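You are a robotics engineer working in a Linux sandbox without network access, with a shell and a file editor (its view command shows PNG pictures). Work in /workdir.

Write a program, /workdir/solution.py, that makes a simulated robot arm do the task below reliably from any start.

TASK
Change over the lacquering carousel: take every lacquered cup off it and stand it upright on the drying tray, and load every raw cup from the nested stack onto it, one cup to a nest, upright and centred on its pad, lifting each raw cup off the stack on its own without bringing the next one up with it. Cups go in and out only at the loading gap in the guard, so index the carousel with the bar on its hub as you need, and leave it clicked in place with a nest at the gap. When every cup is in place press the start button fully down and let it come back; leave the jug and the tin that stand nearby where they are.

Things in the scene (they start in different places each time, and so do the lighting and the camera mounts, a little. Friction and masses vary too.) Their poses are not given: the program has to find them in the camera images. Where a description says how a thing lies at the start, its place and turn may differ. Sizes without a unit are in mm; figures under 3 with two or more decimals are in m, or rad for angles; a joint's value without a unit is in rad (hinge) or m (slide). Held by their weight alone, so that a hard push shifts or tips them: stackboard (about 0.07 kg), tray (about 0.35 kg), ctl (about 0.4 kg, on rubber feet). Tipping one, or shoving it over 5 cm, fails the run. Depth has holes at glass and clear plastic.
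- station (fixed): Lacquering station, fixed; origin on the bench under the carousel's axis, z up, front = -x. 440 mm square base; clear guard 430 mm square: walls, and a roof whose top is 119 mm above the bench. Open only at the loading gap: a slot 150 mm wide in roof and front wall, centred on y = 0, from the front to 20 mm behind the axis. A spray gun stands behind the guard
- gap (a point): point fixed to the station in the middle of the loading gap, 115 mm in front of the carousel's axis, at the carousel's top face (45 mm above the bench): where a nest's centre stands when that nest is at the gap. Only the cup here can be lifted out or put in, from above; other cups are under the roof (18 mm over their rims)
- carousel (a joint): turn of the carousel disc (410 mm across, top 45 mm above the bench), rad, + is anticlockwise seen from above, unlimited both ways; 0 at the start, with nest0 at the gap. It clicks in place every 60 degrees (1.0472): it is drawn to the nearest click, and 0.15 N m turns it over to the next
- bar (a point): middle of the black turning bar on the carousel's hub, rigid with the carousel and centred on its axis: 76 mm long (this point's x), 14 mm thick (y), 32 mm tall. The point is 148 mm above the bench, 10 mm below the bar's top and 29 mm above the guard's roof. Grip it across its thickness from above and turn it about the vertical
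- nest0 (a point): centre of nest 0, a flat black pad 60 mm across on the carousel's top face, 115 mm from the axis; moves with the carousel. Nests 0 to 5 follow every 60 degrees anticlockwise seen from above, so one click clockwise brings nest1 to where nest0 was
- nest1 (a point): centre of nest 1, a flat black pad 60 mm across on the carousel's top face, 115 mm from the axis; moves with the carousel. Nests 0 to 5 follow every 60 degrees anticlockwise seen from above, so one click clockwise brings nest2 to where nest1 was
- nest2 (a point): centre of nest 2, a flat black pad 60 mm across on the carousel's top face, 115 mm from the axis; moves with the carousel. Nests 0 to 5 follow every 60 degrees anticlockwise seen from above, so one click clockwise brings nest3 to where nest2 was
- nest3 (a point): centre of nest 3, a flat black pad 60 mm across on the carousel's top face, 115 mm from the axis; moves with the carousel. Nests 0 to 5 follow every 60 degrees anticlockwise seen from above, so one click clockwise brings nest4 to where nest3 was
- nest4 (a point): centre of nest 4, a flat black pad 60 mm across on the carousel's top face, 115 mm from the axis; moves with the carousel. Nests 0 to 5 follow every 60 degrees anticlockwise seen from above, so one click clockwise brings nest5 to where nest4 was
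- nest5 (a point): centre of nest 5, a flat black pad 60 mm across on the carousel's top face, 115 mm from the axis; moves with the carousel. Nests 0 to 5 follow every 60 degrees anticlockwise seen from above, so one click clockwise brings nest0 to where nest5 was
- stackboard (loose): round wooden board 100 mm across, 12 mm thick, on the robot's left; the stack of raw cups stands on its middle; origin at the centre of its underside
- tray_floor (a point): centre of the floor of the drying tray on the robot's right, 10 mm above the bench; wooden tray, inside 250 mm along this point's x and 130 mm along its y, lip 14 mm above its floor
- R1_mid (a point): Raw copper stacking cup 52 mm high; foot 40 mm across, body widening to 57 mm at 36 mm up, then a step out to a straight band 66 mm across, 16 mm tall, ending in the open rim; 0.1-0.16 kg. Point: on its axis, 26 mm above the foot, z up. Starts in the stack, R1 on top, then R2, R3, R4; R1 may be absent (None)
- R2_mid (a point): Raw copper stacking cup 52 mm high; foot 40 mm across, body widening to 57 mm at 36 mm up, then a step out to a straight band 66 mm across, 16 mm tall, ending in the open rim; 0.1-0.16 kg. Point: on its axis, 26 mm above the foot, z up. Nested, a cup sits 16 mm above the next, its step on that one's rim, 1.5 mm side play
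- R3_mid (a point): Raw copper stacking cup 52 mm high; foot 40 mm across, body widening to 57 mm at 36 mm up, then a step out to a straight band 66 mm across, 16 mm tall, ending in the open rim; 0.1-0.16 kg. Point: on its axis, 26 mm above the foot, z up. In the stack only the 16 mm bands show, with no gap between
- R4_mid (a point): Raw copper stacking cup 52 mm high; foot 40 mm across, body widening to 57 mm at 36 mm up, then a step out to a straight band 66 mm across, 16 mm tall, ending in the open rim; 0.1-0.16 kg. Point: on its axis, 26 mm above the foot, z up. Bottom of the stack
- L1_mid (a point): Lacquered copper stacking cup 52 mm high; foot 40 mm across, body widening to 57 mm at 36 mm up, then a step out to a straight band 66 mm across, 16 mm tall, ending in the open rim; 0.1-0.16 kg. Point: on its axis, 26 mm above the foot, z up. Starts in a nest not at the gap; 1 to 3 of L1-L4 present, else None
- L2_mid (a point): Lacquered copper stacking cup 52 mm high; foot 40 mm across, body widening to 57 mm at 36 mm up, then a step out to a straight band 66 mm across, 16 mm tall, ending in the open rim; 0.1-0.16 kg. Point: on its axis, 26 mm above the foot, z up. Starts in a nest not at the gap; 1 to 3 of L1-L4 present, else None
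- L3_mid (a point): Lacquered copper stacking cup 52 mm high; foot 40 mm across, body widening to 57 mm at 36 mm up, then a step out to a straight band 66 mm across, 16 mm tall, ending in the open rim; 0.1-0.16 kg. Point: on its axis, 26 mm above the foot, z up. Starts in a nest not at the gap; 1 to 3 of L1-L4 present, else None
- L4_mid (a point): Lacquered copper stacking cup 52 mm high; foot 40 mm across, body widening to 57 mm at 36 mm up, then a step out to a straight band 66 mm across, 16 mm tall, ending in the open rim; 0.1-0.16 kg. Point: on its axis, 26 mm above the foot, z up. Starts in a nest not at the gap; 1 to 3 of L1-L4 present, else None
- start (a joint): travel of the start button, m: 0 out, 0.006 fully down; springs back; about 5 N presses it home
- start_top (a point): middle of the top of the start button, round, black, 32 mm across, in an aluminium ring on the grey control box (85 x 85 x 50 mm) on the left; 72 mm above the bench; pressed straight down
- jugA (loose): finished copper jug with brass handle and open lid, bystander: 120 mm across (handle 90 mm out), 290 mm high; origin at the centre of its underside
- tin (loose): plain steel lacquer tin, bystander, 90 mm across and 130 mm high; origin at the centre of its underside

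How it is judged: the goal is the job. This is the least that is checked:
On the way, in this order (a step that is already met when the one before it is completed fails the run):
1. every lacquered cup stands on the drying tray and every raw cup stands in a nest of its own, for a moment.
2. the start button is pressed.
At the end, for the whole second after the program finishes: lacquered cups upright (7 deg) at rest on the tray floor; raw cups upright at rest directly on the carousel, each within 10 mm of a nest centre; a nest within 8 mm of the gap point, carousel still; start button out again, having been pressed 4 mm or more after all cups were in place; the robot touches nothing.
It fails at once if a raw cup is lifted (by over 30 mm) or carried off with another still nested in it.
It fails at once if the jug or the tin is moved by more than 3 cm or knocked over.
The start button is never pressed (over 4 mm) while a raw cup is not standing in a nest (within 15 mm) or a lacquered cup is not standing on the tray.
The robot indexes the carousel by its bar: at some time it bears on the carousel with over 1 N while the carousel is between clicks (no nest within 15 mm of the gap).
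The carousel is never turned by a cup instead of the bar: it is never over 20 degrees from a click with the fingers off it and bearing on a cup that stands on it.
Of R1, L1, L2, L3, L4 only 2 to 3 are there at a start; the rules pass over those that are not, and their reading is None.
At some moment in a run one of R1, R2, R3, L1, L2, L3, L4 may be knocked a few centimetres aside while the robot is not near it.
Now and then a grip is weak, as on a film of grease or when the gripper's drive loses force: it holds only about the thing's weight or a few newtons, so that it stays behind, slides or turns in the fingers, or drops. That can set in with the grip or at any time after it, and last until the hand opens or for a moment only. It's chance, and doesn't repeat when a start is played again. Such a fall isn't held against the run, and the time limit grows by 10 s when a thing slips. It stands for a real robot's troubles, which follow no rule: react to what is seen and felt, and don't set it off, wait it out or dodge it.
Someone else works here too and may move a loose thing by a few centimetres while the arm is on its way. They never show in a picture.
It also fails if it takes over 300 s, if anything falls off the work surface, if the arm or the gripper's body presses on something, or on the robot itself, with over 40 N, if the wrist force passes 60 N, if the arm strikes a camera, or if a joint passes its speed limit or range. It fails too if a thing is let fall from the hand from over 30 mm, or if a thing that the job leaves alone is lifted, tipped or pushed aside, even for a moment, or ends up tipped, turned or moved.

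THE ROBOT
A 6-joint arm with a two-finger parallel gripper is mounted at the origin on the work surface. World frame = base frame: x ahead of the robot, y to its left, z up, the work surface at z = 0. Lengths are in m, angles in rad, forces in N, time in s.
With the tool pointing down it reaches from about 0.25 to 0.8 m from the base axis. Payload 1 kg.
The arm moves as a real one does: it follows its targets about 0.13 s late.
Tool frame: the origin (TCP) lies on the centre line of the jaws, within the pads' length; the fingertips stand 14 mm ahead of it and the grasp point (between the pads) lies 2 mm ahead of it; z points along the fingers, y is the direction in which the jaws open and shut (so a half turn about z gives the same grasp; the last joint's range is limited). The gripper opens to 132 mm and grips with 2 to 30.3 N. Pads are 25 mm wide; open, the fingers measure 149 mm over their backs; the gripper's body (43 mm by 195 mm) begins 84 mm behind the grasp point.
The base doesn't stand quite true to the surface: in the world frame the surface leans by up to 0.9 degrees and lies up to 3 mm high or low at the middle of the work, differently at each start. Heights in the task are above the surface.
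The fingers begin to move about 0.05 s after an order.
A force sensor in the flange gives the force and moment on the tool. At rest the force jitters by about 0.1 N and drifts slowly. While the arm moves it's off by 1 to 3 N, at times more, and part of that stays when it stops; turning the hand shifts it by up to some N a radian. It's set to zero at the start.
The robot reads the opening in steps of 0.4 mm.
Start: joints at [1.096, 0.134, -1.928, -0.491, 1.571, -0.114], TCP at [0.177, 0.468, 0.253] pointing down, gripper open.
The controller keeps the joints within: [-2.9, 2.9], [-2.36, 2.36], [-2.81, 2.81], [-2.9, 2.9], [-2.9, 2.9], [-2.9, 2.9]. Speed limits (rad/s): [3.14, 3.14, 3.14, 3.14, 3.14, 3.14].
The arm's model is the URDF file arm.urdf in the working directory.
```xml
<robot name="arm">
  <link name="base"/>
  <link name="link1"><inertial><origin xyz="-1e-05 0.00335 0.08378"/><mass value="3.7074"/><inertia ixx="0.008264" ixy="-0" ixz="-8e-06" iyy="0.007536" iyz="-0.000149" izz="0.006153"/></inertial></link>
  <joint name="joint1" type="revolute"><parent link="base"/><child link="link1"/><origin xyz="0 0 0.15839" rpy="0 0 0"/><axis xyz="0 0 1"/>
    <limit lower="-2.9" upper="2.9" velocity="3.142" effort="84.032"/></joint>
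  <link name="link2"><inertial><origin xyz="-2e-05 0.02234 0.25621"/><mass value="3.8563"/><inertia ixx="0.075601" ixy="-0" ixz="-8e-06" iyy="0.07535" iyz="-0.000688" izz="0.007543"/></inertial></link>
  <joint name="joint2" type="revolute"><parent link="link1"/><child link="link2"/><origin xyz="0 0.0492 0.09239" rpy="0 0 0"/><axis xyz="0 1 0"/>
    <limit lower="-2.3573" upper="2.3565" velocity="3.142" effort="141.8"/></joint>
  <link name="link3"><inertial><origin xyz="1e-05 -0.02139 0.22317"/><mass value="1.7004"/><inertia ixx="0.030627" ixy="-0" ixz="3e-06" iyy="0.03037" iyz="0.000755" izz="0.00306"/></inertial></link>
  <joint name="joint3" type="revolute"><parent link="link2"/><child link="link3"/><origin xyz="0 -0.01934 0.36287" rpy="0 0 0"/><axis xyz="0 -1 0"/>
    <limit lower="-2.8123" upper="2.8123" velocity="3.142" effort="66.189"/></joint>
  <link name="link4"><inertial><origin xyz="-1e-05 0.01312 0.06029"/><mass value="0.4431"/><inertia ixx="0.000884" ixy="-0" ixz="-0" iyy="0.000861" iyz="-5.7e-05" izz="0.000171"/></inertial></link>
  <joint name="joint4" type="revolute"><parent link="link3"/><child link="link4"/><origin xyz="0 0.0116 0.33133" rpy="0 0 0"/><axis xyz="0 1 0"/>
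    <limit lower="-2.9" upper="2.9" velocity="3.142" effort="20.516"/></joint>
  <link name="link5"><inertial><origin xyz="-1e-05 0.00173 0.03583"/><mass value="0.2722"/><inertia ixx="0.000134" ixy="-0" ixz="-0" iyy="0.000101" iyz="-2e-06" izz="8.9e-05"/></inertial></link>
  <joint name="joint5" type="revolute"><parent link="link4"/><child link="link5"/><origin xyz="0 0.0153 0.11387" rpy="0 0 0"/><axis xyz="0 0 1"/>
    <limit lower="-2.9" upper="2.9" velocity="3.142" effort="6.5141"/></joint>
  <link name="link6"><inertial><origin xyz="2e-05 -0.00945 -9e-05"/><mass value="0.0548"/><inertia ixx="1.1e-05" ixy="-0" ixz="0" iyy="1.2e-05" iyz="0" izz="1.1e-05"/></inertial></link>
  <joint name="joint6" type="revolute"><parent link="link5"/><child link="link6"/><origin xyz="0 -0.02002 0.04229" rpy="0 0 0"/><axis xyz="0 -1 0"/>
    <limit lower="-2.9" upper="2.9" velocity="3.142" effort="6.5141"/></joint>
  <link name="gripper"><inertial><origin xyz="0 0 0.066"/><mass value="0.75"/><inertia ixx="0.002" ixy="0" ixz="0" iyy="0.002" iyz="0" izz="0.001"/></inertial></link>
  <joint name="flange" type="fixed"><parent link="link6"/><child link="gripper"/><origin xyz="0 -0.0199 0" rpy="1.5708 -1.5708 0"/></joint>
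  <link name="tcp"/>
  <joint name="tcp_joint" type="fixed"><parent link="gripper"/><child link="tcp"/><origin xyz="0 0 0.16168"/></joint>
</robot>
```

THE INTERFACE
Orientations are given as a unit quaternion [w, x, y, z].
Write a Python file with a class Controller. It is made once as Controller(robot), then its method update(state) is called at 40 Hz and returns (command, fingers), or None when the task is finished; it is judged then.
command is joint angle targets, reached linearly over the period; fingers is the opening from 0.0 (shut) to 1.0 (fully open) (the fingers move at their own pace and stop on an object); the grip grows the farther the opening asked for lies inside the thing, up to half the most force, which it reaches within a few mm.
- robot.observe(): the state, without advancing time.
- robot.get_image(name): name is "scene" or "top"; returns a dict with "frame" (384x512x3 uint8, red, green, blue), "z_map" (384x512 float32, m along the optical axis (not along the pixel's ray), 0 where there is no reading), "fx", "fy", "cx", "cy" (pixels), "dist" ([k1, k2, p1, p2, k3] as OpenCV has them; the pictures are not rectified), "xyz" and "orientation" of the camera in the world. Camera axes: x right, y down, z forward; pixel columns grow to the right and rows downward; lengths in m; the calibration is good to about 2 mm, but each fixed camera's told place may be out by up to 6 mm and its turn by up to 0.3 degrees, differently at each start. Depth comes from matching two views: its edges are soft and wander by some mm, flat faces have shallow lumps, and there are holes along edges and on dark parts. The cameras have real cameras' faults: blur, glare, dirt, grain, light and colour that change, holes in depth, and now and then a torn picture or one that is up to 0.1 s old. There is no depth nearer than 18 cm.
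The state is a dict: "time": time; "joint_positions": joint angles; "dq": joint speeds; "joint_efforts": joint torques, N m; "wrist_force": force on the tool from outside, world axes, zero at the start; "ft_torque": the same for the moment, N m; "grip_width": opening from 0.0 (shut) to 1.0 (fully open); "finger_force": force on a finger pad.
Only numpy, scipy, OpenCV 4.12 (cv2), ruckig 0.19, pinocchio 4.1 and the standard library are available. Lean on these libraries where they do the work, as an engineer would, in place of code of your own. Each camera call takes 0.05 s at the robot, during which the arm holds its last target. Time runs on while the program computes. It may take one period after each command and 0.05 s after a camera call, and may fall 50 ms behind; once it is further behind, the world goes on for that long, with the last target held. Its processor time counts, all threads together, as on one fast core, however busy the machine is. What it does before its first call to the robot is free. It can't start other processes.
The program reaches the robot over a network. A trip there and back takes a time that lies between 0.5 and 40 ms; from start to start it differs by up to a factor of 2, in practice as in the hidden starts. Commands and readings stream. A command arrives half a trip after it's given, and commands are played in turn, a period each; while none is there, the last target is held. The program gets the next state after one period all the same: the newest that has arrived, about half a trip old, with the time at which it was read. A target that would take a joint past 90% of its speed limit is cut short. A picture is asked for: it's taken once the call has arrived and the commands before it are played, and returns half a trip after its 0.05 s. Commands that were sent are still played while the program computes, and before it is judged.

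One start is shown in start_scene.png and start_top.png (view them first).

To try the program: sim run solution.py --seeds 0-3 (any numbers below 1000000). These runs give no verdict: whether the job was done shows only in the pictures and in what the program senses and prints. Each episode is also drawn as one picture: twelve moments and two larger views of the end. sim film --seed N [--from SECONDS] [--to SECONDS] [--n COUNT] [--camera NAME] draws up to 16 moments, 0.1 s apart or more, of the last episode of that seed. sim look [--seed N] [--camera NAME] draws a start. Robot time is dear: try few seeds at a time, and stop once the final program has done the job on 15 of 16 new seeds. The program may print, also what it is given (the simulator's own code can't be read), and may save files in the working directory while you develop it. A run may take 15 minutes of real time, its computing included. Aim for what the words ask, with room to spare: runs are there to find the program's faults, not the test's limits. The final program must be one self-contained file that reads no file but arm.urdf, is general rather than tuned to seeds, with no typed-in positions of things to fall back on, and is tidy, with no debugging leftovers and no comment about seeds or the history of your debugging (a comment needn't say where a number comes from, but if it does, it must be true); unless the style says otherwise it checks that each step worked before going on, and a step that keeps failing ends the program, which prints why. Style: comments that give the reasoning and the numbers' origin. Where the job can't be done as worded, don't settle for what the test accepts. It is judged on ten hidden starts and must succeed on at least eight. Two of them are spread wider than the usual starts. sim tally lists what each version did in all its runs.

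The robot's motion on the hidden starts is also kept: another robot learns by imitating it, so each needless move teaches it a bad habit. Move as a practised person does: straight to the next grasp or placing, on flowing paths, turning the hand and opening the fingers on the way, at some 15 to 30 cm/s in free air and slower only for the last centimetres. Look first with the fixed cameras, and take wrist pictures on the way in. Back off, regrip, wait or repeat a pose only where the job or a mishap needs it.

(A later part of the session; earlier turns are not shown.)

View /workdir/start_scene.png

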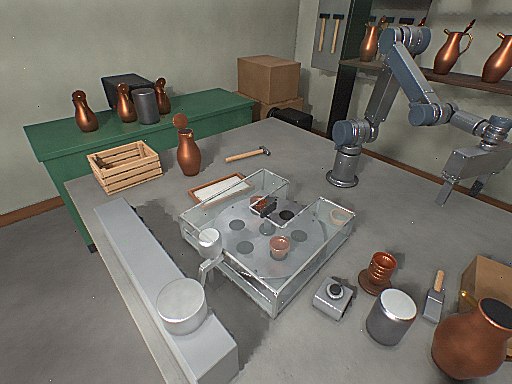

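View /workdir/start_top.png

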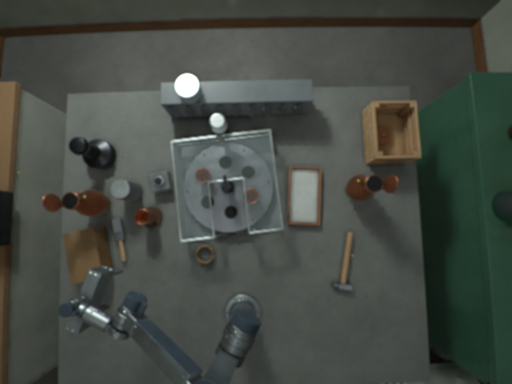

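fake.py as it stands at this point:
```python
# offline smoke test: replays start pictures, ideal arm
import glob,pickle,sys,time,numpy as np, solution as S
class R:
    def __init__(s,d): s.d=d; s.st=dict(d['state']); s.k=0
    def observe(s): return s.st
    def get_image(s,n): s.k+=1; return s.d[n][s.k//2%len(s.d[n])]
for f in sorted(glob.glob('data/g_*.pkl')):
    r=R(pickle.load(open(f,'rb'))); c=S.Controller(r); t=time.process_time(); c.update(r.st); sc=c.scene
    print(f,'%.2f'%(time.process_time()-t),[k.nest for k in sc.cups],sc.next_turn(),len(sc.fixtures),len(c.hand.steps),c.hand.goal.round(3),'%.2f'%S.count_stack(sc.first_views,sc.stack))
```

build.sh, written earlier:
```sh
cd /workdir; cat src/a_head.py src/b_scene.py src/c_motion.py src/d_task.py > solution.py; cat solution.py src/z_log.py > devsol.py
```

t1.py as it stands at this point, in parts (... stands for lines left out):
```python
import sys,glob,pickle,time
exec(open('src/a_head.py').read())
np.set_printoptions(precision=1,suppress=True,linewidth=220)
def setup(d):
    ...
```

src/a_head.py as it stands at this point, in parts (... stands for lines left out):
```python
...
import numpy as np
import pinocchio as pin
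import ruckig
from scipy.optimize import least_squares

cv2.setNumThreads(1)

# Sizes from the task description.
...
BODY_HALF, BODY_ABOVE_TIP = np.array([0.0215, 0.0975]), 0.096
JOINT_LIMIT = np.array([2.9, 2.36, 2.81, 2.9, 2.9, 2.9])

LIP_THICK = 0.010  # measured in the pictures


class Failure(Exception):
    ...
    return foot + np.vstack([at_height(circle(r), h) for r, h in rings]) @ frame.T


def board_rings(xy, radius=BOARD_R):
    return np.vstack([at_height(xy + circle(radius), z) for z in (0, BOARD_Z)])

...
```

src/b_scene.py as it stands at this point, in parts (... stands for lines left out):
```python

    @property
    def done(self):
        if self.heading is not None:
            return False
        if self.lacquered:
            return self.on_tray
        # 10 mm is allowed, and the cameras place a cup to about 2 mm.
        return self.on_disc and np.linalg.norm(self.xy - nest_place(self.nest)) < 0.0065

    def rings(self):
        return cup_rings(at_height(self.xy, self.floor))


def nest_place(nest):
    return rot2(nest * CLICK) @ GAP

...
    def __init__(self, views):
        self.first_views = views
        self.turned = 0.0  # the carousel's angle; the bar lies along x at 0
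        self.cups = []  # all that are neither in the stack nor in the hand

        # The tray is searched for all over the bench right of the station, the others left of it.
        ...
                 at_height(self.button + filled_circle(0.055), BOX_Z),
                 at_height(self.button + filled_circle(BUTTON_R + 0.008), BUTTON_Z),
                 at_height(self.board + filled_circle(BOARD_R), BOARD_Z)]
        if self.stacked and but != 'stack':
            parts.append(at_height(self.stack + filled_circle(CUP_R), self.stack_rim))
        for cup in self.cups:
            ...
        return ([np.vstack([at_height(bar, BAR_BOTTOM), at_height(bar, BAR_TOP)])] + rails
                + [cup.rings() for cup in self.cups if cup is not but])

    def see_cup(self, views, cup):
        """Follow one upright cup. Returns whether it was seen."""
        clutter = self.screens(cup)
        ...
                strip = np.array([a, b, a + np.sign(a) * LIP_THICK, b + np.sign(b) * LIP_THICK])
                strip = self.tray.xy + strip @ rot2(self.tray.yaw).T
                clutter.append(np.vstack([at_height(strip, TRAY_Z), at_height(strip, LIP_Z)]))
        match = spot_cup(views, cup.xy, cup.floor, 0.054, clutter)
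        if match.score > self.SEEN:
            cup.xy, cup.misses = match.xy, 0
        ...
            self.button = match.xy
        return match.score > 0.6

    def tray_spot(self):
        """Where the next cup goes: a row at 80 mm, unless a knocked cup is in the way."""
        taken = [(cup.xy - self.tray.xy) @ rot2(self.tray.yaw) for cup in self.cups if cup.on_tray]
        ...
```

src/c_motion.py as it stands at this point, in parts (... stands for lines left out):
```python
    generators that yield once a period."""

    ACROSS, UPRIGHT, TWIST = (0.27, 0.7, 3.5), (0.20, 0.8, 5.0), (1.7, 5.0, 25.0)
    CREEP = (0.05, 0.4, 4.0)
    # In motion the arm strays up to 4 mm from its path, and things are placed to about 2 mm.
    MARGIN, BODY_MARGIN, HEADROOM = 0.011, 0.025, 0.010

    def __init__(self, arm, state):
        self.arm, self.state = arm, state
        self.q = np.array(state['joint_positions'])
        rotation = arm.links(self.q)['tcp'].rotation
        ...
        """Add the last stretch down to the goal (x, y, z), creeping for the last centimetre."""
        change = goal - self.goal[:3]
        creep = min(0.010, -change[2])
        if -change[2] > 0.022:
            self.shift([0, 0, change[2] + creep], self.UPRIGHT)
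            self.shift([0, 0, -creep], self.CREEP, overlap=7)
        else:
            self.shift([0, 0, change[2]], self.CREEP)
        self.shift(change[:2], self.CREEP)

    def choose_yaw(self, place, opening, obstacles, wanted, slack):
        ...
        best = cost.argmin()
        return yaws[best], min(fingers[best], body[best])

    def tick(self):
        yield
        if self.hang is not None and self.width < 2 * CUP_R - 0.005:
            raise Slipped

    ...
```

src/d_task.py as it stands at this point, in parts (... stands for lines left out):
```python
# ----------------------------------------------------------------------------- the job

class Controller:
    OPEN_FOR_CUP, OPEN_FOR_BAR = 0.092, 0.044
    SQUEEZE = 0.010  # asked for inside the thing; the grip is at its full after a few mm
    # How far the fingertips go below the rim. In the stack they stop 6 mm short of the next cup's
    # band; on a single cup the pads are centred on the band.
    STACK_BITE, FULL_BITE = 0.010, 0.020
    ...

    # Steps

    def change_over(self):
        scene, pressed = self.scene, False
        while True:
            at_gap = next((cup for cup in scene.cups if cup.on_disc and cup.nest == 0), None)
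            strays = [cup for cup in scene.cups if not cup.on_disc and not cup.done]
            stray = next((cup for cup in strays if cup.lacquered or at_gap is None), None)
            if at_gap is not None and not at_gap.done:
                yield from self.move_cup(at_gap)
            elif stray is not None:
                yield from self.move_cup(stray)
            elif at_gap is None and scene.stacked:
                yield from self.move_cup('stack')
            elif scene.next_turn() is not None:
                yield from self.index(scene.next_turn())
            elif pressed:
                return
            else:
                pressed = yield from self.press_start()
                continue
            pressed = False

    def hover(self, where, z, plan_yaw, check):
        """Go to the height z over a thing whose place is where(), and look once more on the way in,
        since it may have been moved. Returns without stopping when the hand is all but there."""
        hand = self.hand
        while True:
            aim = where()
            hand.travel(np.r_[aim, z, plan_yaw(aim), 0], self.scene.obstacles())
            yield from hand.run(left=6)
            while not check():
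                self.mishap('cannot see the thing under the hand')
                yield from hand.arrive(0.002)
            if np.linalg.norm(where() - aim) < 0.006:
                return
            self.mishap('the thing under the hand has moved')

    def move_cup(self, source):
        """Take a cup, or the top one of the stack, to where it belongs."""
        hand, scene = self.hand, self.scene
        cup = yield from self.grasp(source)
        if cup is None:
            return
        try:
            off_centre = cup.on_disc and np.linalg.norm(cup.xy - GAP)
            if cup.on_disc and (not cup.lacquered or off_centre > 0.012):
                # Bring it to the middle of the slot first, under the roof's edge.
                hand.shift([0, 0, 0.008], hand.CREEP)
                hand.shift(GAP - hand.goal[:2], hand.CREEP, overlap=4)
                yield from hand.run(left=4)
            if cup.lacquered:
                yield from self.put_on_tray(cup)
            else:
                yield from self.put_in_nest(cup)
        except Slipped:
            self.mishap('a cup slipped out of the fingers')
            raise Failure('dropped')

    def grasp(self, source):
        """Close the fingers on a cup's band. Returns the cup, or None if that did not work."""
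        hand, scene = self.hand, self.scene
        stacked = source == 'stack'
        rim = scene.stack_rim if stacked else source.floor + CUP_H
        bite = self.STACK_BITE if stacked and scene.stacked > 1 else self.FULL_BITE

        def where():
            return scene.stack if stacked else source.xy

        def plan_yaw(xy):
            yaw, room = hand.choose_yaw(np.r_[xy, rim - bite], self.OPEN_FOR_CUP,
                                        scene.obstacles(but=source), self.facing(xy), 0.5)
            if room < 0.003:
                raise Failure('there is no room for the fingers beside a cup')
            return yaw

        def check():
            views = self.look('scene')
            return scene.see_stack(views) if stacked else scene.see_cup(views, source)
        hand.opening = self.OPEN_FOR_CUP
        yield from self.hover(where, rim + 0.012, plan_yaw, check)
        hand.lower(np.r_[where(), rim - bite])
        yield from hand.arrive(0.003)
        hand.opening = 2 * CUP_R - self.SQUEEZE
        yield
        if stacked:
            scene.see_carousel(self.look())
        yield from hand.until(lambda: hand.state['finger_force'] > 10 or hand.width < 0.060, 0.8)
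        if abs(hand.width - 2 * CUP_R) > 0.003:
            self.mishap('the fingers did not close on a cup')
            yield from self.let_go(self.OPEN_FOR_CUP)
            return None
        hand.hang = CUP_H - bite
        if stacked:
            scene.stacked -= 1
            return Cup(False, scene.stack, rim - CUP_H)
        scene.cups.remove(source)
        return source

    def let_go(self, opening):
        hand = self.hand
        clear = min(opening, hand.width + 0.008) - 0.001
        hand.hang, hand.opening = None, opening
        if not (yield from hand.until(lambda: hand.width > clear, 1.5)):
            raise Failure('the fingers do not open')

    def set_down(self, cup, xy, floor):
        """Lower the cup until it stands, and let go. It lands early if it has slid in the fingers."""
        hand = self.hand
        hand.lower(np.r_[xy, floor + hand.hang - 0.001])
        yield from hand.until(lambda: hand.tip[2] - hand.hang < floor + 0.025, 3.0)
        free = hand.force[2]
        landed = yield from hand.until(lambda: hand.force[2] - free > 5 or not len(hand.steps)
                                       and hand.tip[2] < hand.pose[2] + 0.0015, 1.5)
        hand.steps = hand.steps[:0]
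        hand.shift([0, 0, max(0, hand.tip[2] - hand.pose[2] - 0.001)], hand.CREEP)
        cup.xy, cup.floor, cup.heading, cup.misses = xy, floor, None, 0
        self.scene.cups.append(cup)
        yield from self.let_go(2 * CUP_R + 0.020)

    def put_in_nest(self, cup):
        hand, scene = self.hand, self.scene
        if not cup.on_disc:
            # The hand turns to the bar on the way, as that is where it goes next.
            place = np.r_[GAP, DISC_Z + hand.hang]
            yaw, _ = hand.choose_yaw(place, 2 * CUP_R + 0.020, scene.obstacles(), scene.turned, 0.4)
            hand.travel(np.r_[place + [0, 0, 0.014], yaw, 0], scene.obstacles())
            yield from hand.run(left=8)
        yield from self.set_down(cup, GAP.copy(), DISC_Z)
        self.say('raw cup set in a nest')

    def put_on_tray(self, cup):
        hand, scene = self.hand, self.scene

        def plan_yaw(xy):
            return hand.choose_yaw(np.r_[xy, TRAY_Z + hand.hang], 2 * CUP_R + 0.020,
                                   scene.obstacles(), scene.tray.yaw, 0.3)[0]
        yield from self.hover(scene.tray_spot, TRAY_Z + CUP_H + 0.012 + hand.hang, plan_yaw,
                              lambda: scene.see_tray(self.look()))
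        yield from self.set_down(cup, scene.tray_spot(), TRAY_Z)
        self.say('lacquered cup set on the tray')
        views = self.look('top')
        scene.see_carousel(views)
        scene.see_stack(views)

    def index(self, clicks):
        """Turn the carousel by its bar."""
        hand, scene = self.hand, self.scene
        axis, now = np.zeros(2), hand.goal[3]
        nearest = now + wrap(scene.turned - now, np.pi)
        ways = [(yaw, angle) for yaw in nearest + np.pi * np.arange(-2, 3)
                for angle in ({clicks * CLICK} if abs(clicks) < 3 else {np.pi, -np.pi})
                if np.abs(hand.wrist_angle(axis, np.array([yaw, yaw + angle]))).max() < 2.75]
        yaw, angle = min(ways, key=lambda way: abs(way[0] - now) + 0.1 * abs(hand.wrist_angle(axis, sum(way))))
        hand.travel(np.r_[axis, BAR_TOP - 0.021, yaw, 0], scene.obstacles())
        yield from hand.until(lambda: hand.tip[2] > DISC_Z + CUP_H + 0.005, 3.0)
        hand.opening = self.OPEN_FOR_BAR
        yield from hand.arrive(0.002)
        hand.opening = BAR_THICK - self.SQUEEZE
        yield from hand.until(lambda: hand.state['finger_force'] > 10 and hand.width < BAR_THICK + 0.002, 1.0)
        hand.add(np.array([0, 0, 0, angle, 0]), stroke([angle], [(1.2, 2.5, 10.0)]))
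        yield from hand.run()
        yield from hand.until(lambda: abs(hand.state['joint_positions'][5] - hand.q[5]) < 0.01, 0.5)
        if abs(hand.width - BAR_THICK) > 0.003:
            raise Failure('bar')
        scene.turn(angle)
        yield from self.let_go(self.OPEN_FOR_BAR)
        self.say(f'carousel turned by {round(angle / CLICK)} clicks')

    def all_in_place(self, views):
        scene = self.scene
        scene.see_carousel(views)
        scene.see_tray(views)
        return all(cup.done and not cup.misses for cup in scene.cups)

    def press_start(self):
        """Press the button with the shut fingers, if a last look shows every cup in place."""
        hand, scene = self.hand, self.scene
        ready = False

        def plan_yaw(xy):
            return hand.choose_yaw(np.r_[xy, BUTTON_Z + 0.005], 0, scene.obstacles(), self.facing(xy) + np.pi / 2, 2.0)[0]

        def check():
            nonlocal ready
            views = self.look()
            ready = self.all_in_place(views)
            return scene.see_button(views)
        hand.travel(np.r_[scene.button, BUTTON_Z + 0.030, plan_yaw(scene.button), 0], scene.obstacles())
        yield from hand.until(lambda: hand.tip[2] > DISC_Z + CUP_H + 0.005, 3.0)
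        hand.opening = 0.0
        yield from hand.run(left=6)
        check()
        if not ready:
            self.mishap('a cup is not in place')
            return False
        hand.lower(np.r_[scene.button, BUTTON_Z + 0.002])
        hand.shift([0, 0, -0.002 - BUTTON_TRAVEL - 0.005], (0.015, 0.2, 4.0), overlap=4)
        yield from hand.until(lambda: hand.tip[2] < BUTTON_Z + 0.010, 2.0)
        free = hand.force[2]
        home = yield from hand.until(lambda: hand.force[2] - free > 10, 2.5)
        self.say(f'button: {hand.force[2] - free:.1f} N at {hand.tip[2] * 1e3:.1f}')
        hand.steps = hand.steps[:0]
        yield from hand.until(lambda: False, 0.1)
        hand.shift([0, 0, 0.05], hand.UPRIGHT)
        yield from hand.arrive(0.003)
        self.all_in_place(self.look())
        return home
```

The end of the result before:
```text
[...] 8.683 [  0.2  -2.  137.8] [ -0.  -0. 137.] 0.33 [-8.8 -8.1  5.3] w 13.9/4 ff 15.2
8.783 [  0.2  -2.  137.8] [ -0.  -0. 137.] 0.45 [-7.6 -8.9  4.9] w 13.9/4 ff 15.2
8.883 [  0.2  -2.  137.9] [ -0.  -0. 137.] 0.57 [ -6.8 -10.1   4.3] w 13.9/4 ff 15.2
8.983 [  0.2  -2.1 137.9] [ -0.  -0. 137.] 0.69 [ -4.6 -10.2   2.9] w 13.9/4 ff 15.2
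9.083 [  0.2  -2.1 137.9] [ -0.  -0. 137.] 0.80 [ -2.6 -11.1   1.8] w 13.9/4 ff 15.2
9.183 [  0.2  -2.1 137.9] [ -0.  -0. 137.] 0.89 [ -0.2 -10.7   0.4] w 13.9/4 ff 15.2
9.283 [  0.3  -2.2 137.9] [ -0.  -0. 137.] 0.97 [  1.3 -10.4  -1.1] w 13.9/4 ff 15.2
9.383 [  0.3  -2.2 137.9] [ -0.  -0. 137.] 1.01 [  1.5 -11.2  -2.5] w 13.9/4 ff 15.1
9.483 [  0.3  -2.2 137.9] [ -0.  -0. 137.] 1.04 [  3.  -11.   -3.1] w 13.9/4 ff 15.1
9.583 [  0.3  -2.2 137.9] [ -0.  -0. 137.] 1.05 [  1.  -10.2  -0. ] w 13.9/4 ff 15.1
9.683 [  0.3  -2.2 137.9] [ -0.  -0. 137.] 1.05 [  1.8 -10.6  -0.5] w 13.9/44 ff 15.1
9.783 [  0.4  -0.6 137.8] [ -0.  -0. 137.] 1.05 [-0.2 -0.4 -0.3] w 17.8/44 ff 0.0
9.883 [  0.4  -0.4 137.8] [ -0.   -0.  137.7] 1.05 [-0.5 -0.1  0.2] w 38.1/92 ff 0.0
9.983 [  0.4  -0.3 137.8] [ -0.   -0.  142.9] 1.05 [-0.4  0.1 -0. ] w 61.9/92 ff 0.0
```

```bash
cd /workdir; python3 - <<'E'
s=open('src/a_head.py').read()
s=s.replace('''LIP_THICK = 0.010  # measured in the pictures
''','''BAND_MID = CUP_H - BAND / 2
# A cup on its side rests on the edges of its foot and its band, so its mouth points up by this.
LYING_TILT = np.arctan2(CUP_R - FOOT_R, CUP_H - BAND)
LYING_BAND_Z = FOOT_R * np.cos(LYING_TILT) + BAND_MID * np.sin(LYING_TILT)

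LIP_THICK = 0.010  # estimated from the pictures
''')
s=s.replace('''def board_rings(''','''def lying_rings(xy, floor, heading):
    """The same for a cup on its side, with the middle of its band over xy."""
    axis = np.r_[np.cos(LYING_TILT) * rot2(heading)[:, 0], np.sin(LYING_TILT)]
    return cup_rings(at_height(xy, floor + LYING_BAND_Z) - BAND_MID * axis, axis)


def board_rings(''')
open('src/a_head.py','w').write(s)

s=open('src/b_scene.py').read()
s=s.replace('''        return cup_rings(at_height(self.xy, self.floor))
''','''        if self.heading is not None:
            return lying_rings(self.xy, self.floor, self.heading)
        return cup_rings(at_height(self.xy, self.floor))
''')
a=s.index('    def see_cup'); b=s.index('        match = spot_cup(views, cup.xy')
s=s[:a]+'''    def lips(self):
        """The four sides of the tray, whose wood is as red as a cup."""
        corners = np.array([[1, 1], [1, -1], [-1, -1], [-1, 1]]) * TRAY_HALF
        strips = [np.array([a, b, a + np.sign(a) * LIP_THICK, b + np.sign(b) * LIP_THICK])
                  for a, b in zip(corners, np.roll(corners, 1, 0))]
        strips = [self.tray.xy + strip @ rot2(self.tray.yaw).T for strip in strips]
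        return [np.vstack([at_height(strip, TRAY_Z), at_height(strip, LIP_Z)]) for strip in strips]

    def see_cup(self, views, cup):
        """Follow one upright cup. Returns whether it was seen."""
        clutter = self.screens(cup) + ([] if cup.on_disc else self.lips() + self.stack_solids())
'''+s[b:]
s=s.replace('''    def see_cup(''','''    def stack_solids(self):
        stack = [cup_rings(at_height(self.stack, BOARD_Z), count=self.stacked)] if self.stacked else []
        return stack + [board_rings(self.board)]

    def see_cup(''')
s=s.replace('''    def tray_spot(''','''    def floors(self, xy):
        """The heights of the things that a cup at this place could be resting on."""
        if box_distance(xy, GUARD_HALF) < 0.005:
            return [ROOF_Z] * int(roof_distance(xy) < 0.010) + [DISC_Z]
        if box_distance((xy - self.tray.xy) @ rot2(self.tray.yaw), TRAY_HALF) < 0:
            return [TRAY_Z]
        if np.linalg.norm(xy - self.board) < BOARD_R:
            return [BOARD_Z]
        return [0.0] + [BOX_Z] * int(np.linalg.norm(xy - self.button) < BOX_HALF)

    def find_stray(self, views, near, lacquered):
        """Find a cup that is not where it was thought to be: a patch of copper that nothing known
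        accounts for, which has a cup's outline from both cameras. Returns it, or None."""
        top, level = views[0], 0.08
        clutter = self.screens() + self.lips() + self.stack_solids()
        tried = []

        def disc(d):
            return blob(np.linalg.norm(d, axis=-1) - CUP_R, 0.020, 0.006)

        def new_copper(view, first):
            def read(xy):
                red = view.layer('red', xy, level, clutter + tried)
                before = first.layer('red', xy, level)
                # Off the carousel, what was red at the start is a bystander or its like.
                old = (before > np.nanmedian(before) + 0.12) & (box_distance(xy, GUARD_HALF) > 0.02)
                return np.where(old & (red < before + 0.08), np.nan, red)
            return read

        def new_height(xy):
            rise = top.layer('height', xy, level, clutter + tried) - self.first_views[0].layer('height', xy, level)
            return np.clip(rise, 0, 0.04)
        cues = [(new_copper(top, self.first_views[0]), disc, 0.12), (new_height, disc, 0.025)]
        for _ in range(4):
            patch = search(cues, near, 0.40, 0.056, 0.005)
            if patch.score < 0.25:
                break
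            poses = []
            for floor in self.floors(patch.xy):
                guess = top.camera.cast(at_height(patch.xy, level), floor + CUP_R)
                for heading in [None, *np.radians(np.arange(0, 360, 15))]:
                    cup = Cup(lacquered, guess, floor, heading)
                    match = search([copper_cue(view, guess, 0.03, floor + CUP_R, cup.rings(), clutter)
                                    for view in views], guess, 0.03, 0.081, 0.003)
                    cup.xy = match.xy
                    poses.append((match.score, cup))
            score, cup = max(poses, key=lambda pose: pose[0])
            if score > 1.5:
                return cup
            tried.append(at_height(patch.xy + circle(CUP_R), level))
        return None

    def tray_spot(''')
s=s.replace("        self.cups = []  # all that","        self.hub = np.zeros(2)  # where the fingers have felt its axis to be\n        self.cups = []  # all that")
open('src/b_scene.py','w').write(s)

s=open('src/c_motion.py').read()
s=s.replace("self.width < 2 * CUP_R - 0.005:","self.width < self.LEAST_CUP:")
s=s.replace('''
    def __init__(self, arm, state):''','''    LEAST_CUP = 0.059  # gripped in full, the 66 mm band was measured to read 62.5 to 64.5 mm

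    def __init__(self, arm, state):''')
s=s.replace('''        if -change[2] > 0.022:
            self.shift([0, 0, change[2] + creep], self.UPRIGHT)
            self.shift([0, 0, -creep], self.CREEP, overlap=7)
        else:
            self.shift([0, 0, change[2]], self.CREEP)
''','''        if -change[2] > 0.020:
            self.shift([0, 0, change[2] + creep], self.SINK)
            self.shift([0, 0, -creep], self.CREEP, overlap=7)
        else:
            self.shift([0, 0, change[2]], self.CREEP, overlap=7)
''')
s=s.replace("    CREEP = (0.05, 0.4, 4.0)","    SINK, CREEP = (0.13, 0.6, 5.0), (0.045, 0.3, 3.0)")
s=s.replace('''    def tick(self):''','''    def give_way(self, unloaded):
        """Move with the force from something rigid in the fingers. The joints' friction makes
        even 1 mm of misalignment cost up to 30 N. Below 6 N it may be the sensor's own error."""
        push = self.force - unloaded
        size = np.linalg.norm(push)
        if size > 6 and np.linalg.norm(self.pose[:3] - self.tip) < 0.004:
            self.add(np.r_[push * (1 - 6 / size) * PERIOD / 2500, 0, 0], [1.0])

    def clearance(self, pose, opening, obstacles):
        """How far hand and wrist are above the obstacles at a pose, which may be a leaning one.
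        Negative if they are not, or if the pose cannot be reached."""
        q = self.joints(pose)
        if q is None:
            return -1.0
        points = []
        for corners in self.arm.hulls(q, opening)[4:]:
            edges = corners[[4, 2, 1]] - corners[0]
            shares = [np.linspace(0, 1, int(np.linalg.norm(edge) / 0.012) + 2) for edge in edges]
            points.append(corners[0] + np.stack(np.meshgrid(*shares), -1).reshape(-1, 3) @ edges)
        points = np.vstack(points)
        distance, nearest = cKDTree(obstacles[:, :2]).query(points[:, :2], 6, distance_upper_bound=0.011)
        return (points[:, 2] - np.r_[obstacles[:, 2], 0][nearest].max(1)).min()

    def tick(self):''').replace("distance, nearest = cKD","_, nearest = cKD")
open('src/c_motion.py','w').write(s)
s=open('src/a_head.py').read().replace("from scipy.optimize import least_squares\n","from scipy.optimize import least_squares\nfrom scipy.spatial import cKDTree\n"); open('src/a_head.py','w').write(s)

s=open('src/d_task.py').read()
s=s[:s.index("    # Steps")]+'''    # Steps

    def change_over(self):
        scene, pressed = self.scene, False
        while True:
            missing = next((cup for cup in scene.cups if cup.misses >= 2), None)
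            at_gap = next((cup for cup in scene.cups if cup.on_disc and cup.nest == 0), None)
            stray = next((cup for cup in scene.cups if not cup.on_disc and not cup.done
                          and (cup.lacquered or at_gap is None)), None)
            if missing is not None:
                self.mishap('a cup is not where it was')
                scene.cups.remove(missing)
                yield from self.recover(missing, missing.xy)
            elif at_gap is not None and not at_gap.done:
                yield from self.move_cup(at_gap)
            elif stray is not None:
                yield from self.move_cup(stray)
            elif at_gap is None and scene.stacked:
                yield from self.move_cup(STACK)
            elif scene.next_turn() is not None:
                yield from self.index(scene.next_turn())
            elif pressed:
                return
            else:
                pressed = yield from self.press_start()
                continue
            pressed = False

    def come_over(self, where, z, plan_yaw, check, opening):
        """Go to the height z over a thing whose place is where(), and look once more on the way in,
        since it may have been moved. Returns while the hand is still coming down, with whether
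        the thing was seen."""
        hand = self.hand
        while True:
            aim = where()
            if opening > hand.opening:
                hand.opening = opening
            hand.travel(np.r_[aim, z, plan_yaw(aim), 0], self.scene.obstacles())
            if opening < hand.opening:  # the fingers narrow only once they are clear of the last cup
                yield from hand.run(left=len(hand.steps) // 2)
                hand.opening = opening
            yield from hand.run(left=9)
            if not check():
                yield from hand.arrive(0.002)
                if not check():
                    return False
            if np.linalg.norm(where() - aim) < 0.007:
                return True
            self.mishap('the thing under the hand has moved')
            yield from hand.run()

    def move_cup(self, source):
        """Take a cup, or the top one of the stack, to where it belongs."""
        hand = self.hand
        if source is not STACK and source.heading is not None:
            yield from self.stand_up(source)
            return
        cup = yield from self.grasp(source)
        if cup is None:
            return
        try:
            if cup.on_disc and (not cup.lacquered or np.linalg.norm(cup.xy - GAP) > 0.012):
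                # A knocked cup may reach under the roof, so it is first moved low, to the gap.
                hand.shift([0, 0, 0.008], hand.CREEP)
                hand.shift(GAP - hand.goal[:2], hand.SINK, overlap=4)
                yield from hand.run(left=4)
            yield from (self.put_on_tray if cup.lacquered else self.put_in_nest)(cup)
        except Slipped:
            yield from self.after_slip(cup, source is STACK)

    def grasp(self, source):
        """Close the fingers on a cup's band. Returns the cup, or None if that did not work."""
        hand, scene = self.hand, self.scene
        stacked = source is STACK
        rim = scene.stack_rim if stacked else source.floor + CUP_H
        bite = self.STACK_BITE if stacked and scene.stacked > 1 else self.FULL_BITE

        def where():
            return scene.stack if stacked else source.xy

        def plan_yaw(xy):
            yaw, room = hand.choose_yaw(np.r_[xy, rim - bite], self.OPEN_FOR_CUP,
                                        scene.obstacles(but=source), self.facing(xy), 0.5)
            if room < 0.003:
                raise Failure('there is no room for the fingers beside a cup')
            return yaw

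        def check():
            views = self.look('scene')
            if stacked:
                return scene.see_stack(views)
            # If something hides the cup from this camera, the last sight of it has to do.
            return scene.see_cup(views, source) or not source.misses
        if not (yield from self.come_over(where, rim + 0.012, plan_yaw, check, self.OPEN_FOR_CUP)):
            self.mishap('the cup to be taken is not to be seen')
            if stacked:
                yield from self.stand_aside(scene.stack)
                scene.see_stack(self.look())
            return None
        hand.lower(np.r_[where(), rim - bite])
        yield from hand.arrive(0.003)
        # Seen from the stack, the carousel is clear of the arm, so it is checked meanwhile.
        if not (yield from self.grip_cup(stacked and (lambda: scene.see_carousel(self.look())))):
            if not stacked:
                source.misses += 1
            return None
        hand.hang = CUP_H - bite
        if stacked:
            scene.stacked -= 1
            return Cup(False, scene.stack, rim - CUP_H)
        scene.cups.remove(source)
        return source

    def grip(self, width, meanwhile=None):
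        """Close on something of this width. A grip that feels weak is taken again."""
        hand = self.hand
        while True:
            hand.opening = width - self.SQUEEZE
            yield
            if meanwhile:
                meanwhile = meanwhile()
            if (yield from hand.until(lambda: hand.state['finger_force'] > self.FIRM, 0.6)):
                return True
            if hand.width < hand.opening + 0.002:
                return False
            self.mishap('the grip is weak')
            yield from self.let_go(width + 0.024)

    def grip_cup(self, meanwhile=None):
        hand = self.hand
        if (yield from self.grip(2 * CUP_R, meanwhile)) and hand.LEAST_CUP < hand.width < 2 * CUP_R + 0.004:
            return True
        self.mishap('the fingers did not close on a cup')
        yield from self.let_go(self.OPEN_FOR_CUP)
        return False

    def let_go(self, opening):
        hand = self.hand
        clear = min(opening - 0.002, hand.width + 0.012)
        hand.hang, hand.opening = None, opening
        if not (yield from hand.until(lambda: hand.width > clear, 2.0)):
            raise Failure('the fingers do not open')

    def touch_down(self, place):
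        """Lower the cup until it stands, and let go. It lands early if it has slid in the fingers."""
        hand = self.hand
        hand.lower(place)
        yield from hand.until(lambda: hand.tip[2] < place[2] + 0.025, 3.0)
        free = hand.force[2]
        yield from hand.until(lambda: hand.force[2] - free > 5 or hand.tip[2] < place[2] + 0.001, 1.5)
        hand.brake(1)
        hand.shift([0, 0, max(0, hand.tip[2] - hand.goal[2] - 0.001)], hand.CREEP)
        yield from self.let_go(self.OPEN_FOR_CUP)

    def put_in_nest(self, cup):
        hand, scene = self.hand, self.scene
        place = np.r_[GAP + scene.hub, DISC_Z + hand.hang]
        if not cup.on_disc:
            # The hand turns towards the bar's heading on the way, as that is where it goes next.
            yaw, _ = hand.choose_yaw(place, self.OPEN_FOR_CUP, scene.obstacles(), scene.turned, 0.4)
            hand.travel(np.r_[place + [0, 0, 0.012], yaw, 0], scene.obstacles())
            yield from hand.run(left=9)
        yield from self.touch_down(place)
        scene.cups.append(Cup(False, GAP, DISC_Z))
        self.say('raw cup set in a nest')

    def put_on_tray(self, cup):
        hand, scene = self.hand, self.scene

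        def plan_yaw(xy):
            return hand.choose_yaw(np.r_[xy, TRAY_Z + hand.hang], self.OPEN_FOR_CUP,
                                   scene.obstacles(), scene.tray.yaw, 0.3)[0]

        def check():
            return scene.see_tray(self.look('top')) or scene.see_tray(self.look())
        over_rims = TRAY_Z + CUP_H + 0.012 + hand.hang
        if not (yield from self.come_over(scene.tray_spot, over_rims, plan_yaw, check, hand.opening)):
            raise Failure('the tray is not to be seen')
        spot = scene.tray_spot()
        yield from self.touch_down(np.r_[spot, TRAY_Z + hand.hang])
        scene.cups.append(Cup(True, spot, TRAY_Z))
        self.say('lacquered cup set on the tray')
        views = self.look('top')  # while the fingers open; the arm is clear of the rest
        scene.see_stack(views)

    def index(self, clicks):
        """Turn the carousel by its bar."""
        hand, scene = self.hand, self.scene
        now = hand.goal[3]
        nearest = now + wrap(scene.turned - now, np.pi)
        ways = [(yaw, angle) for yaw in nearest + np.pi * np.arange(-2, 3)
                for angle in ([clicks * CLICK] if abs(clicks) < 3 else [np.pi, -np.pi])
                if np.abs(hand.wrist_angle(scene.hub, np.array([yaw, yaw + angle]))).max() < 2.75]
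        yaw, angle = min(ways, key=lambda way: abs(way[0] - now)
                         + 0.1 * abs(hand.wrist_angle(scene.hub, sum(way))))
        # The pads cover the bar's upper 21 mm, which keeps the tips 18 mm off the roof.
        hand.travel(np.r_[scene.hub, BAR_TOP - 0.021, yaw, 0], scene.obstacles())
        yield from hand.run(left=len(hand.steps) // 2)
        hand.opening = self.OPEN_FOR_BAR
        yield from hand.arrive(0.002)
        unloaded = hand.force
        if not (yield from self.grip(BAR_THICK)) or hand.width > BAR_THICK + 0.003:
            self.mishap('the fingers did not close on the bar')
            yield from self.let_go(self.OPEN_FOR_BAR)
            return
        hand.add(np.array([0, 0, 0, angle, 0]), stroke([angle], [self.INDEXING]))
        # While the jaws stay shut on its flats, the bar turns exactly with the hand.
        for _ in range(len(hand.steps) + 6):
            hand.give_way(unloaded)
            yield
            if hand.width > BAR_THICK + 0.004:
                yield from self.after_lost_bar(yaw)
                return
        scene.turn(angle)
        scene.hub = hand.tip[:2]
        yield from self.let_go(self.OPEN_FOR_BAR)
        self.say(f'carousel turned by {round(angle / CLICK)} clicks')

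    def all_in_place(self, views):
        scene = self.scene
        scene.see_carousel(views)
        scene.see_tray(views)
        return all(cup.done and not cup.misses for cup in scene.cups)

    def press_start(self):
        """Press the button with the shut fingers, if a last look shows every cup in place."""
        hand, scene = self.hand, self.scene
        views = []

        def plan_yaw(xy):
            return hand.choose_yaw(np.r_[xy, BUTTON_Z + 0.005], 0, scene.obstacles(), 0, np.pi)[0]

        def check():
            views[:] = self.look()
            return scene.see_button(views)
        if not (yield from self.come_over(lambda: scene.button, BUTTON_Z + 0.025, plan_yaw, check, 0.0)):
            self.mishap('the button is not to be seen')
            yield from self.stand_aside(scene.button)
            check()
            return False
        if not self.all_in_place(views) and not self.all_in_place(self.look()):
            self.mishap('a cup is not in place')
            return False
        home = BUTTON_Z - BUTTON_TRAVEL
        hand.shift(np.r_[scene.button, BUTTON_Z + 0.001] - hand.goal[:3], hand.SINK)
        hand.shift([0, 0, -0.001 - BUTTON_TRAVEL - 0.006], (0.018, 0.2, 4.0), overlap=7)
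        yield from hand.until(lambda: hand.tip[2] < BUTTON_Z + 0.012, 2.0)
        free = hand.force[2]
        # About 5 N takes it home, so 8 N means it is against its stop, if the tips are that low.
        pressed = yield from hand.until(lambda: hand.force[2] - free > 8, 2.0)
        pressed = pressed and abs(hand.tip[2] - home) < 0.004
        self.say(f'button: {hand.force[2] - free:.1f} N at {hand.tip[2] * 1e3:.1f}')
        hand.brake(1)
        hand.shift([0, 0, 0.045], hand.UPRIGHT)
        yield from hand.arrive(0.010)
        if not pressed:
            self.mishap('the button did not go fully down')
        # A cup may have been knocked meanwhile; if so it is put right and the button pressed again.
        return (self.all_in_place(self.look()) or self.all_in_place(self.look())) and pressed

    # Mishaps

    def stand_aside(self, xy):
        """Swing the arm round towards the robot's side of the bench, out of the cameras' way."""
        hand = self.hand
        base = self.arm.base.translation[:2]
        ahead = (xy - base) / np.linalg.norm(xy - base)
        place = base + 0.36 * rot2(0.85 if xy[1] < 0.15 else -0.85) @ ahead
        yaw = hand.goal[3] + hand.wrist_angle(place, hand.goal[3]) - hand.q[5]
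        hand.travel(np.r_[place, 0.20, yaw, 0], self.scene.obstacles())
        yield from hand.arrive(0.005)

    def after_slip(self, cup, from_stack):
        """Stop, and see whether the cup stayed behind or fell."""
        hand, scene = self.hand, self.scene
        self.mishap('a cup slipped out of the fingers')
        lost_at = hand.tip[:2]
        hand.hang, hand.opening = None, self.OPEN_FOR_CUP
        hand.brake(16)
        yield from hand.arrive(0.003)
        rim = cup.floor + CUP_H
        if hand.goal[2] < rim + 0.035 and np.linalg.norm(lost_at - cup.xy) < 0.03:
            hand.shift([0, 0, rim + 0.035 - hand.goal[2]], hand.UPRIGHT)
            yield from hand.arrive(0.003)
        views = self.look('scene')
        if from_stack:
            if abs(count_stack(views, scene.stack) - scene.stacked - 1) < 0.4:
                scene.stacked += 1
                return
        elif spot_cup(views, cup.xy, cup.floor, 0.009, scene.screens()).score > 1.8:
            scene.cups.append(cup)
            return
        yield from self.recover(cup, lost_at, from_stack)

    def recover(self, cup, near, from_stack=False):
        """Find a lost cup with both cameras, once it has stopped rolling."""
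        hand, scene = self.hand, self.scene
        yield from self.stand_aside(near)
        last = None
        for _ in range(12):
            views = self.look()
            if from_stack and abs(count_stack(views, scene.stack) - scene.stacked - 1) < 0.4:
                scene.stacked += 1
                return
            scene.see_stack(views)
            scene.see_tray(views)
            found = scene.find_stray(views, near, cup.lacquered)
            if found and last and found.floor == last.floor and np.linalg.norm(found.xy - last.xy) < 0.004:
                scene.cups.append(found)
                self.say(f'found it {"standing" if found.heading is None else "on its side"} {found}')
                return
            last = found
            yield
        raise Failure('a cup is lost')

    def stand_up(self, cup):
        """Grip a cup on its side across its band and stand it up by leaning the hand over. The
        70 degrees are shared between a lean towards its mouth before and away from it after."""
        hand, scene = self.hand, self.scene
        obstacles, swing = scene.obstacles(but=cup), np.pi / 2 - LYING_TILT
        mouth = rot2(cup.heading)[:, 0]
        spot = cup.xy - 0.017 * mouth  # under its middle, so on whatever bears it now

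        def pose(xy, band_z, yaw, pitch):  # the middle of the pads is 12 mm behind the tips
            tip = at_height(xy, cup.floor + band_z) + 0.012 * orientation(yaw, pitch)[:, 2]
            return np.r_[tip, yaw, pitch]
        plans = []
        nearest = hand.goal[3] + wrap(cup.heading - hand.goal[3], np.pi)
        for yaw in nearest + np.pi * np.arange(-1, 2):
            sign = np.sign(np.cos(yaw - cup.heading))
            for lean in np.radians(np.arange(5, 66, 10)):
                poses = [pose(cup.xy, LYING_BAND_Z, yaw, sign * lean),
                         pose(spot, BAND_MID, yaw, sign * (lean - swing))]
                if abs(hand.wrist_angle(cup.xy, yaw)) < 2.7:
                    room = min(hand.clearance(p, self.OPEN_FOR_CUP, obstacles) for p in poses)
                    plans.append((min(room, 0.012) - 0.004 * abs(lean - swing / 2)
                                  - 0.001 * abs(hand.wrist_angle(cup.xy, yaw)), room, poses))
        _, room, (before, after) = max(plans, key=lambda plan: plan[0])
        if room < 0.002:
            raise Failure('a cup lies where the hand cannot stand it up')
        above = max(cup.floor + 0.10, BAR_TOP + 0.03)  # a leaning hand turns only above everything
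        hand.opening = self.OPEN_FOR_CUP
        hand.travel(np.r_[before[:2], above, before[3:]], scene.obstacles())
        yield from hand.run(left=9)
        hand.lower(before[:3])
        yield from hand.arrive(0.002)
        scene.cups.remove(cup)
        try:
            if (yield from self.grip_cup()):
                hand.hang = BAND_MID
                hand.shift([0, 0, 0.030], hand.SINK)
                hand.shift(after + [0, 0, 0.015, 0, 0] - hand.goal, hand.CREEP, overlap=6)
                yield from hand.run()
                yield from self.touch_down(after[:3])
                scene.cups.append(Cup(cup.lacquered, spot, cup.floor))
                self.say('cup stood up')
                cup = None
        except Slipped:
            self.mishap('a cup slipped out of the fingers')
            hand.brake(12)
            yield from self.let_go(self.OPEN_FOR_CUP)
        hand.shift([0, 0, above - hand.goal[2]], hand.UPRIGHT)
        hand.shift([0, 0, 0, 0, -hand.goal[4]], hand.UPRIGHT, overlap=8)
        yield from hand.run(left=4)
        if cup is not None:
            yield from self.recover(cup, cup.xy)

    def after_lost_bar(self, first_yaw):
        """The bar has prised the jaws open. Let the carousel fall into a click, and tell from the
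        cups on it which of the two clicks about the hand's heading that is."""
        hand, scene = self.hand, self.scene
        self.mishap('the bar slipped in the fingers')
        hand.brake(8)
        yield from hand.run()
        clicks = (hand.goal[3] - first_yaw) / CLICK
        yield from self.let_go(self.OPEN_FOR_CUP)
        yield from self.stand_aside(scene.hub)
        views = self.look()

        def likeness(angle):
            return sum(min(spot_cup(views, rot2(angle) @ cup.xy, DISC_Z, 0.015).score, 2.0)
                       for cup in scene.cups if cup.on_disc)
        scene.turn(max((k * CLICK for k in (np.floor(clicks), np.ceil(clicks))), key=likeness))
'''
s=s.replace("OPEN_FOR_CUP, OPEN_FOR_BAR = 0.092, 0.044","OPEN_FOR_CUP, OPEN_FOR_BAR = 0.090, 0.040")
s=s.replace("    SQUEEZE = 0.010  # asked for inside the thing; the grip is at its full after a few mm\n","    SQUEEZE = 0.011  # asked for inside the thing; the grip is at its full after a few mm\n    FIRM = 11.0  # a full grip reads 15 N\n    INDEXING = (1.3, 2.5, 10.0)  # shakes the cups by 0.35 m/s2 at most, far from sliding them\n")
s=s.replace("    TRIES = 4","    TRIES = 5")
open('src/d_task.py','w').write(s)
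s=open('src/b_scene.py').read()
s=s.replace("but != 'stack'","but is not STACK").replace("def nest_place(","STACK = 'the top cup of the stack'\n\n\ndef nest_place(")
open('src/b_scene.py','w').write(s)
E
sh build.sh; python3 fake.py | tail -1; sim run devsol.py --seeds 1-4
```

```text
data/g_1ba60065.pkl 1.23 [2, 4] 0 2960 67 [-0.092  0.325  0.108  0.714  0.   ] 2.97
seed 1: ran (72.43 s, 1.15 s of it while the program computed)
  peaks (forces smoothed over 0.04 s; joint_speed as a share of its limit): {'wrist_N': 22.27, 'joint_speed': 0.53}; upsets: ['L2 knocked at 44.2 s']
  printed:
       0.4 s  3 raw cups, 3 lacquered
       6.5 s  raw cup set in a nest
      10.2 s  carousel turned by 1 clicks
      16.5 s  lacquered cup set on the tray
      24.6 s  raw cup set in a nest
      28.4 s  carousel turned by 1 clicks
      34.7 s  lacquered cup set on the tray
      42.6 s  raw cup set in a nest
      48.4 s  carousel turned by -2 clicks
      52.1 s  raw cup set in a nest
      56.6 s  carousel turned by -2 clicks
      57.8 s  the thing under the hand has moved
      65.0 s  lacquered cup set on the tray
      70.1 s  button: 12.8 N at 65.0
      70.8 s  finished
    tag 1992124e
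    cups [(True, [-25.9, -477.6], 0.01, 0, False), (False, [112.7, -1.2], 0.045, 0, [-2.3, -1.2]), (True, [-104.2, -469.3], 0.01, 0, False), (False, [55.3, -98.7], 0.045, 0, [-2.2, 0.8]), (False, [56.7, 97.8], 0.045, 0, [-0.8, -1.8]), (True, [54.7, -481.8], 0.01, 0, False)]
seed 2: ran (60.81 s, 1.06 s of it while the program computed)
  peaks (forces smoothed over 0.04 s; joint_speed as a share of its limit): {'wrist_N': 33.88, 'joint_speed': 0.42}; upsets: ['tray was moved 19 mm at 14.5 s', 'L4 knocked at 58.8 s']
  printed:
       0.3 s  3 raw cups, 3 lacquered
       6.8 s  raw cup set in a nest
      10.5 s  carousel turned by 1 clicks
      14.9 s  the thing under the hand has moved
      17.1 s  lacquered cup set on the tray
      25.5 s  raw cup set in a nest
      29.3 s  carousel turned by 1 clicks
      35.0 s  lacquered cup set on the tray
      43.3 s  raw cup set in a nest
      47.9 s  carousel turned by 2 clicks
      53.7 s  lacquered cup set on the tray
      58.5 s  button: 14.0 N at 66.4
      59.2 s  finished
    tag 191c9ea2
    cups [(False, [57.3, 96.8], 0.045, 0, [-0.2, -2.8]), (True, [-123.3, -327.5], 0.01, 0, False), (False, [112.4, -3.2], 0.045, 0, [-2.6, -3.2]), (True, [-188.7, -344.9], 0.01, 0, False), (False, [57.2, -99.1], 0.045, 0, [-0.3, 0.5]), (True, [-22.9, -347.1], 0.01, 0, False)]
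seed 3: ran (49.93 s, 1.02 s of it while the program computed)
  peaks (forces smoothed over 0.04 s; joint_speed as a share of its limit): {'wrist_N': 31.58, 'joint_speed': 0.5}; upsets: ['tray was moved 25 mm at 23.7 s', 'L3 knocked at 36.8 s']
  printed:
       0.3 s  4 raw cups, 1 lacquered
       6.2 s  raw cup set in a nest
       9.8 s  carousel turned by 1 clicks
      16.0 s  raw cup set in a nest
      19.8 s  carousel turned by 1 clicks
      24.6 s  the thing under the hand has moved
      26.9 s  lacquered cup set on the tray
      34.5 s  raw cup set in a nest
      38.1 s  carousel turned by 1 clicks
      44.4 s  raw cup set in a nest
      47.6 s  button: 11.5 N at 66.7
      48.3 s  finished
    tag 18f58c67
    cups [(False, [114.0, -1.3], 0.045, 0, [-1.0, -1.3]), (False, [56.5, -99.8], 0.045, 0, [-1.0, -0.2]), (True, [-105.5, -402.8], 0.01, 0, False), (False, [-58.5, -98.9], 0.045, 0, [-1.0, 0.7]), (False, [-114.2, -0.1], 0.045, 0, [0.8, -0.1])]
seed 4: ran (50.62 s, 0.96 s of it while the program computed)
  peaks (forces smoothed over 0.04 s; joint_speed as a share of its limit): {'wrist_N': 21.82, 'joint_speed': 0.54}
  printed:
       0.3 s  4 raw cups, 1 lacquered
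       6.6 s  raw cup set in a nest
      10.2 s  carousel turned by 1 clicks
      16.1 s  lacquered cup set on the tray
      23.7 s  raw cup set in a nest
      27.4 s  carousel turned by 1 clicks
      33.7 s  raw cup set in a nest
      38.9 s  carousel turned by 1 clicks
      45.1 s  raw cup set in a nest
      48.3 s  button: 11.1 N at 65.7
      49.0 s  finished
    tag 195cf698
    cups [(False, [115.9, -3.7], 0.045, 0, [0.9, -3.7]), (True, [-97.4, -372.0], 0.01, 0, False), (False, [58.0, -100.2], 0.045, 0, [0.5, -0.6]), (False, [-56.4, -101.1], 0.045, 0, [1.1, -1.5]), (False, [-114.2, -0.7], 0.045, 0, [0.8, -0.7])]
seed 1 drawn, picture: /workdir/pics/film_25_1.png
seed 2 drawn, picture: /workdir/pics/film_25_2.png
seed 3 drawn, picture: /workdir/pics/film_25_3.png
seed 4 drawn, picture: /workdir/pics/film_25_4.png
4 run
```

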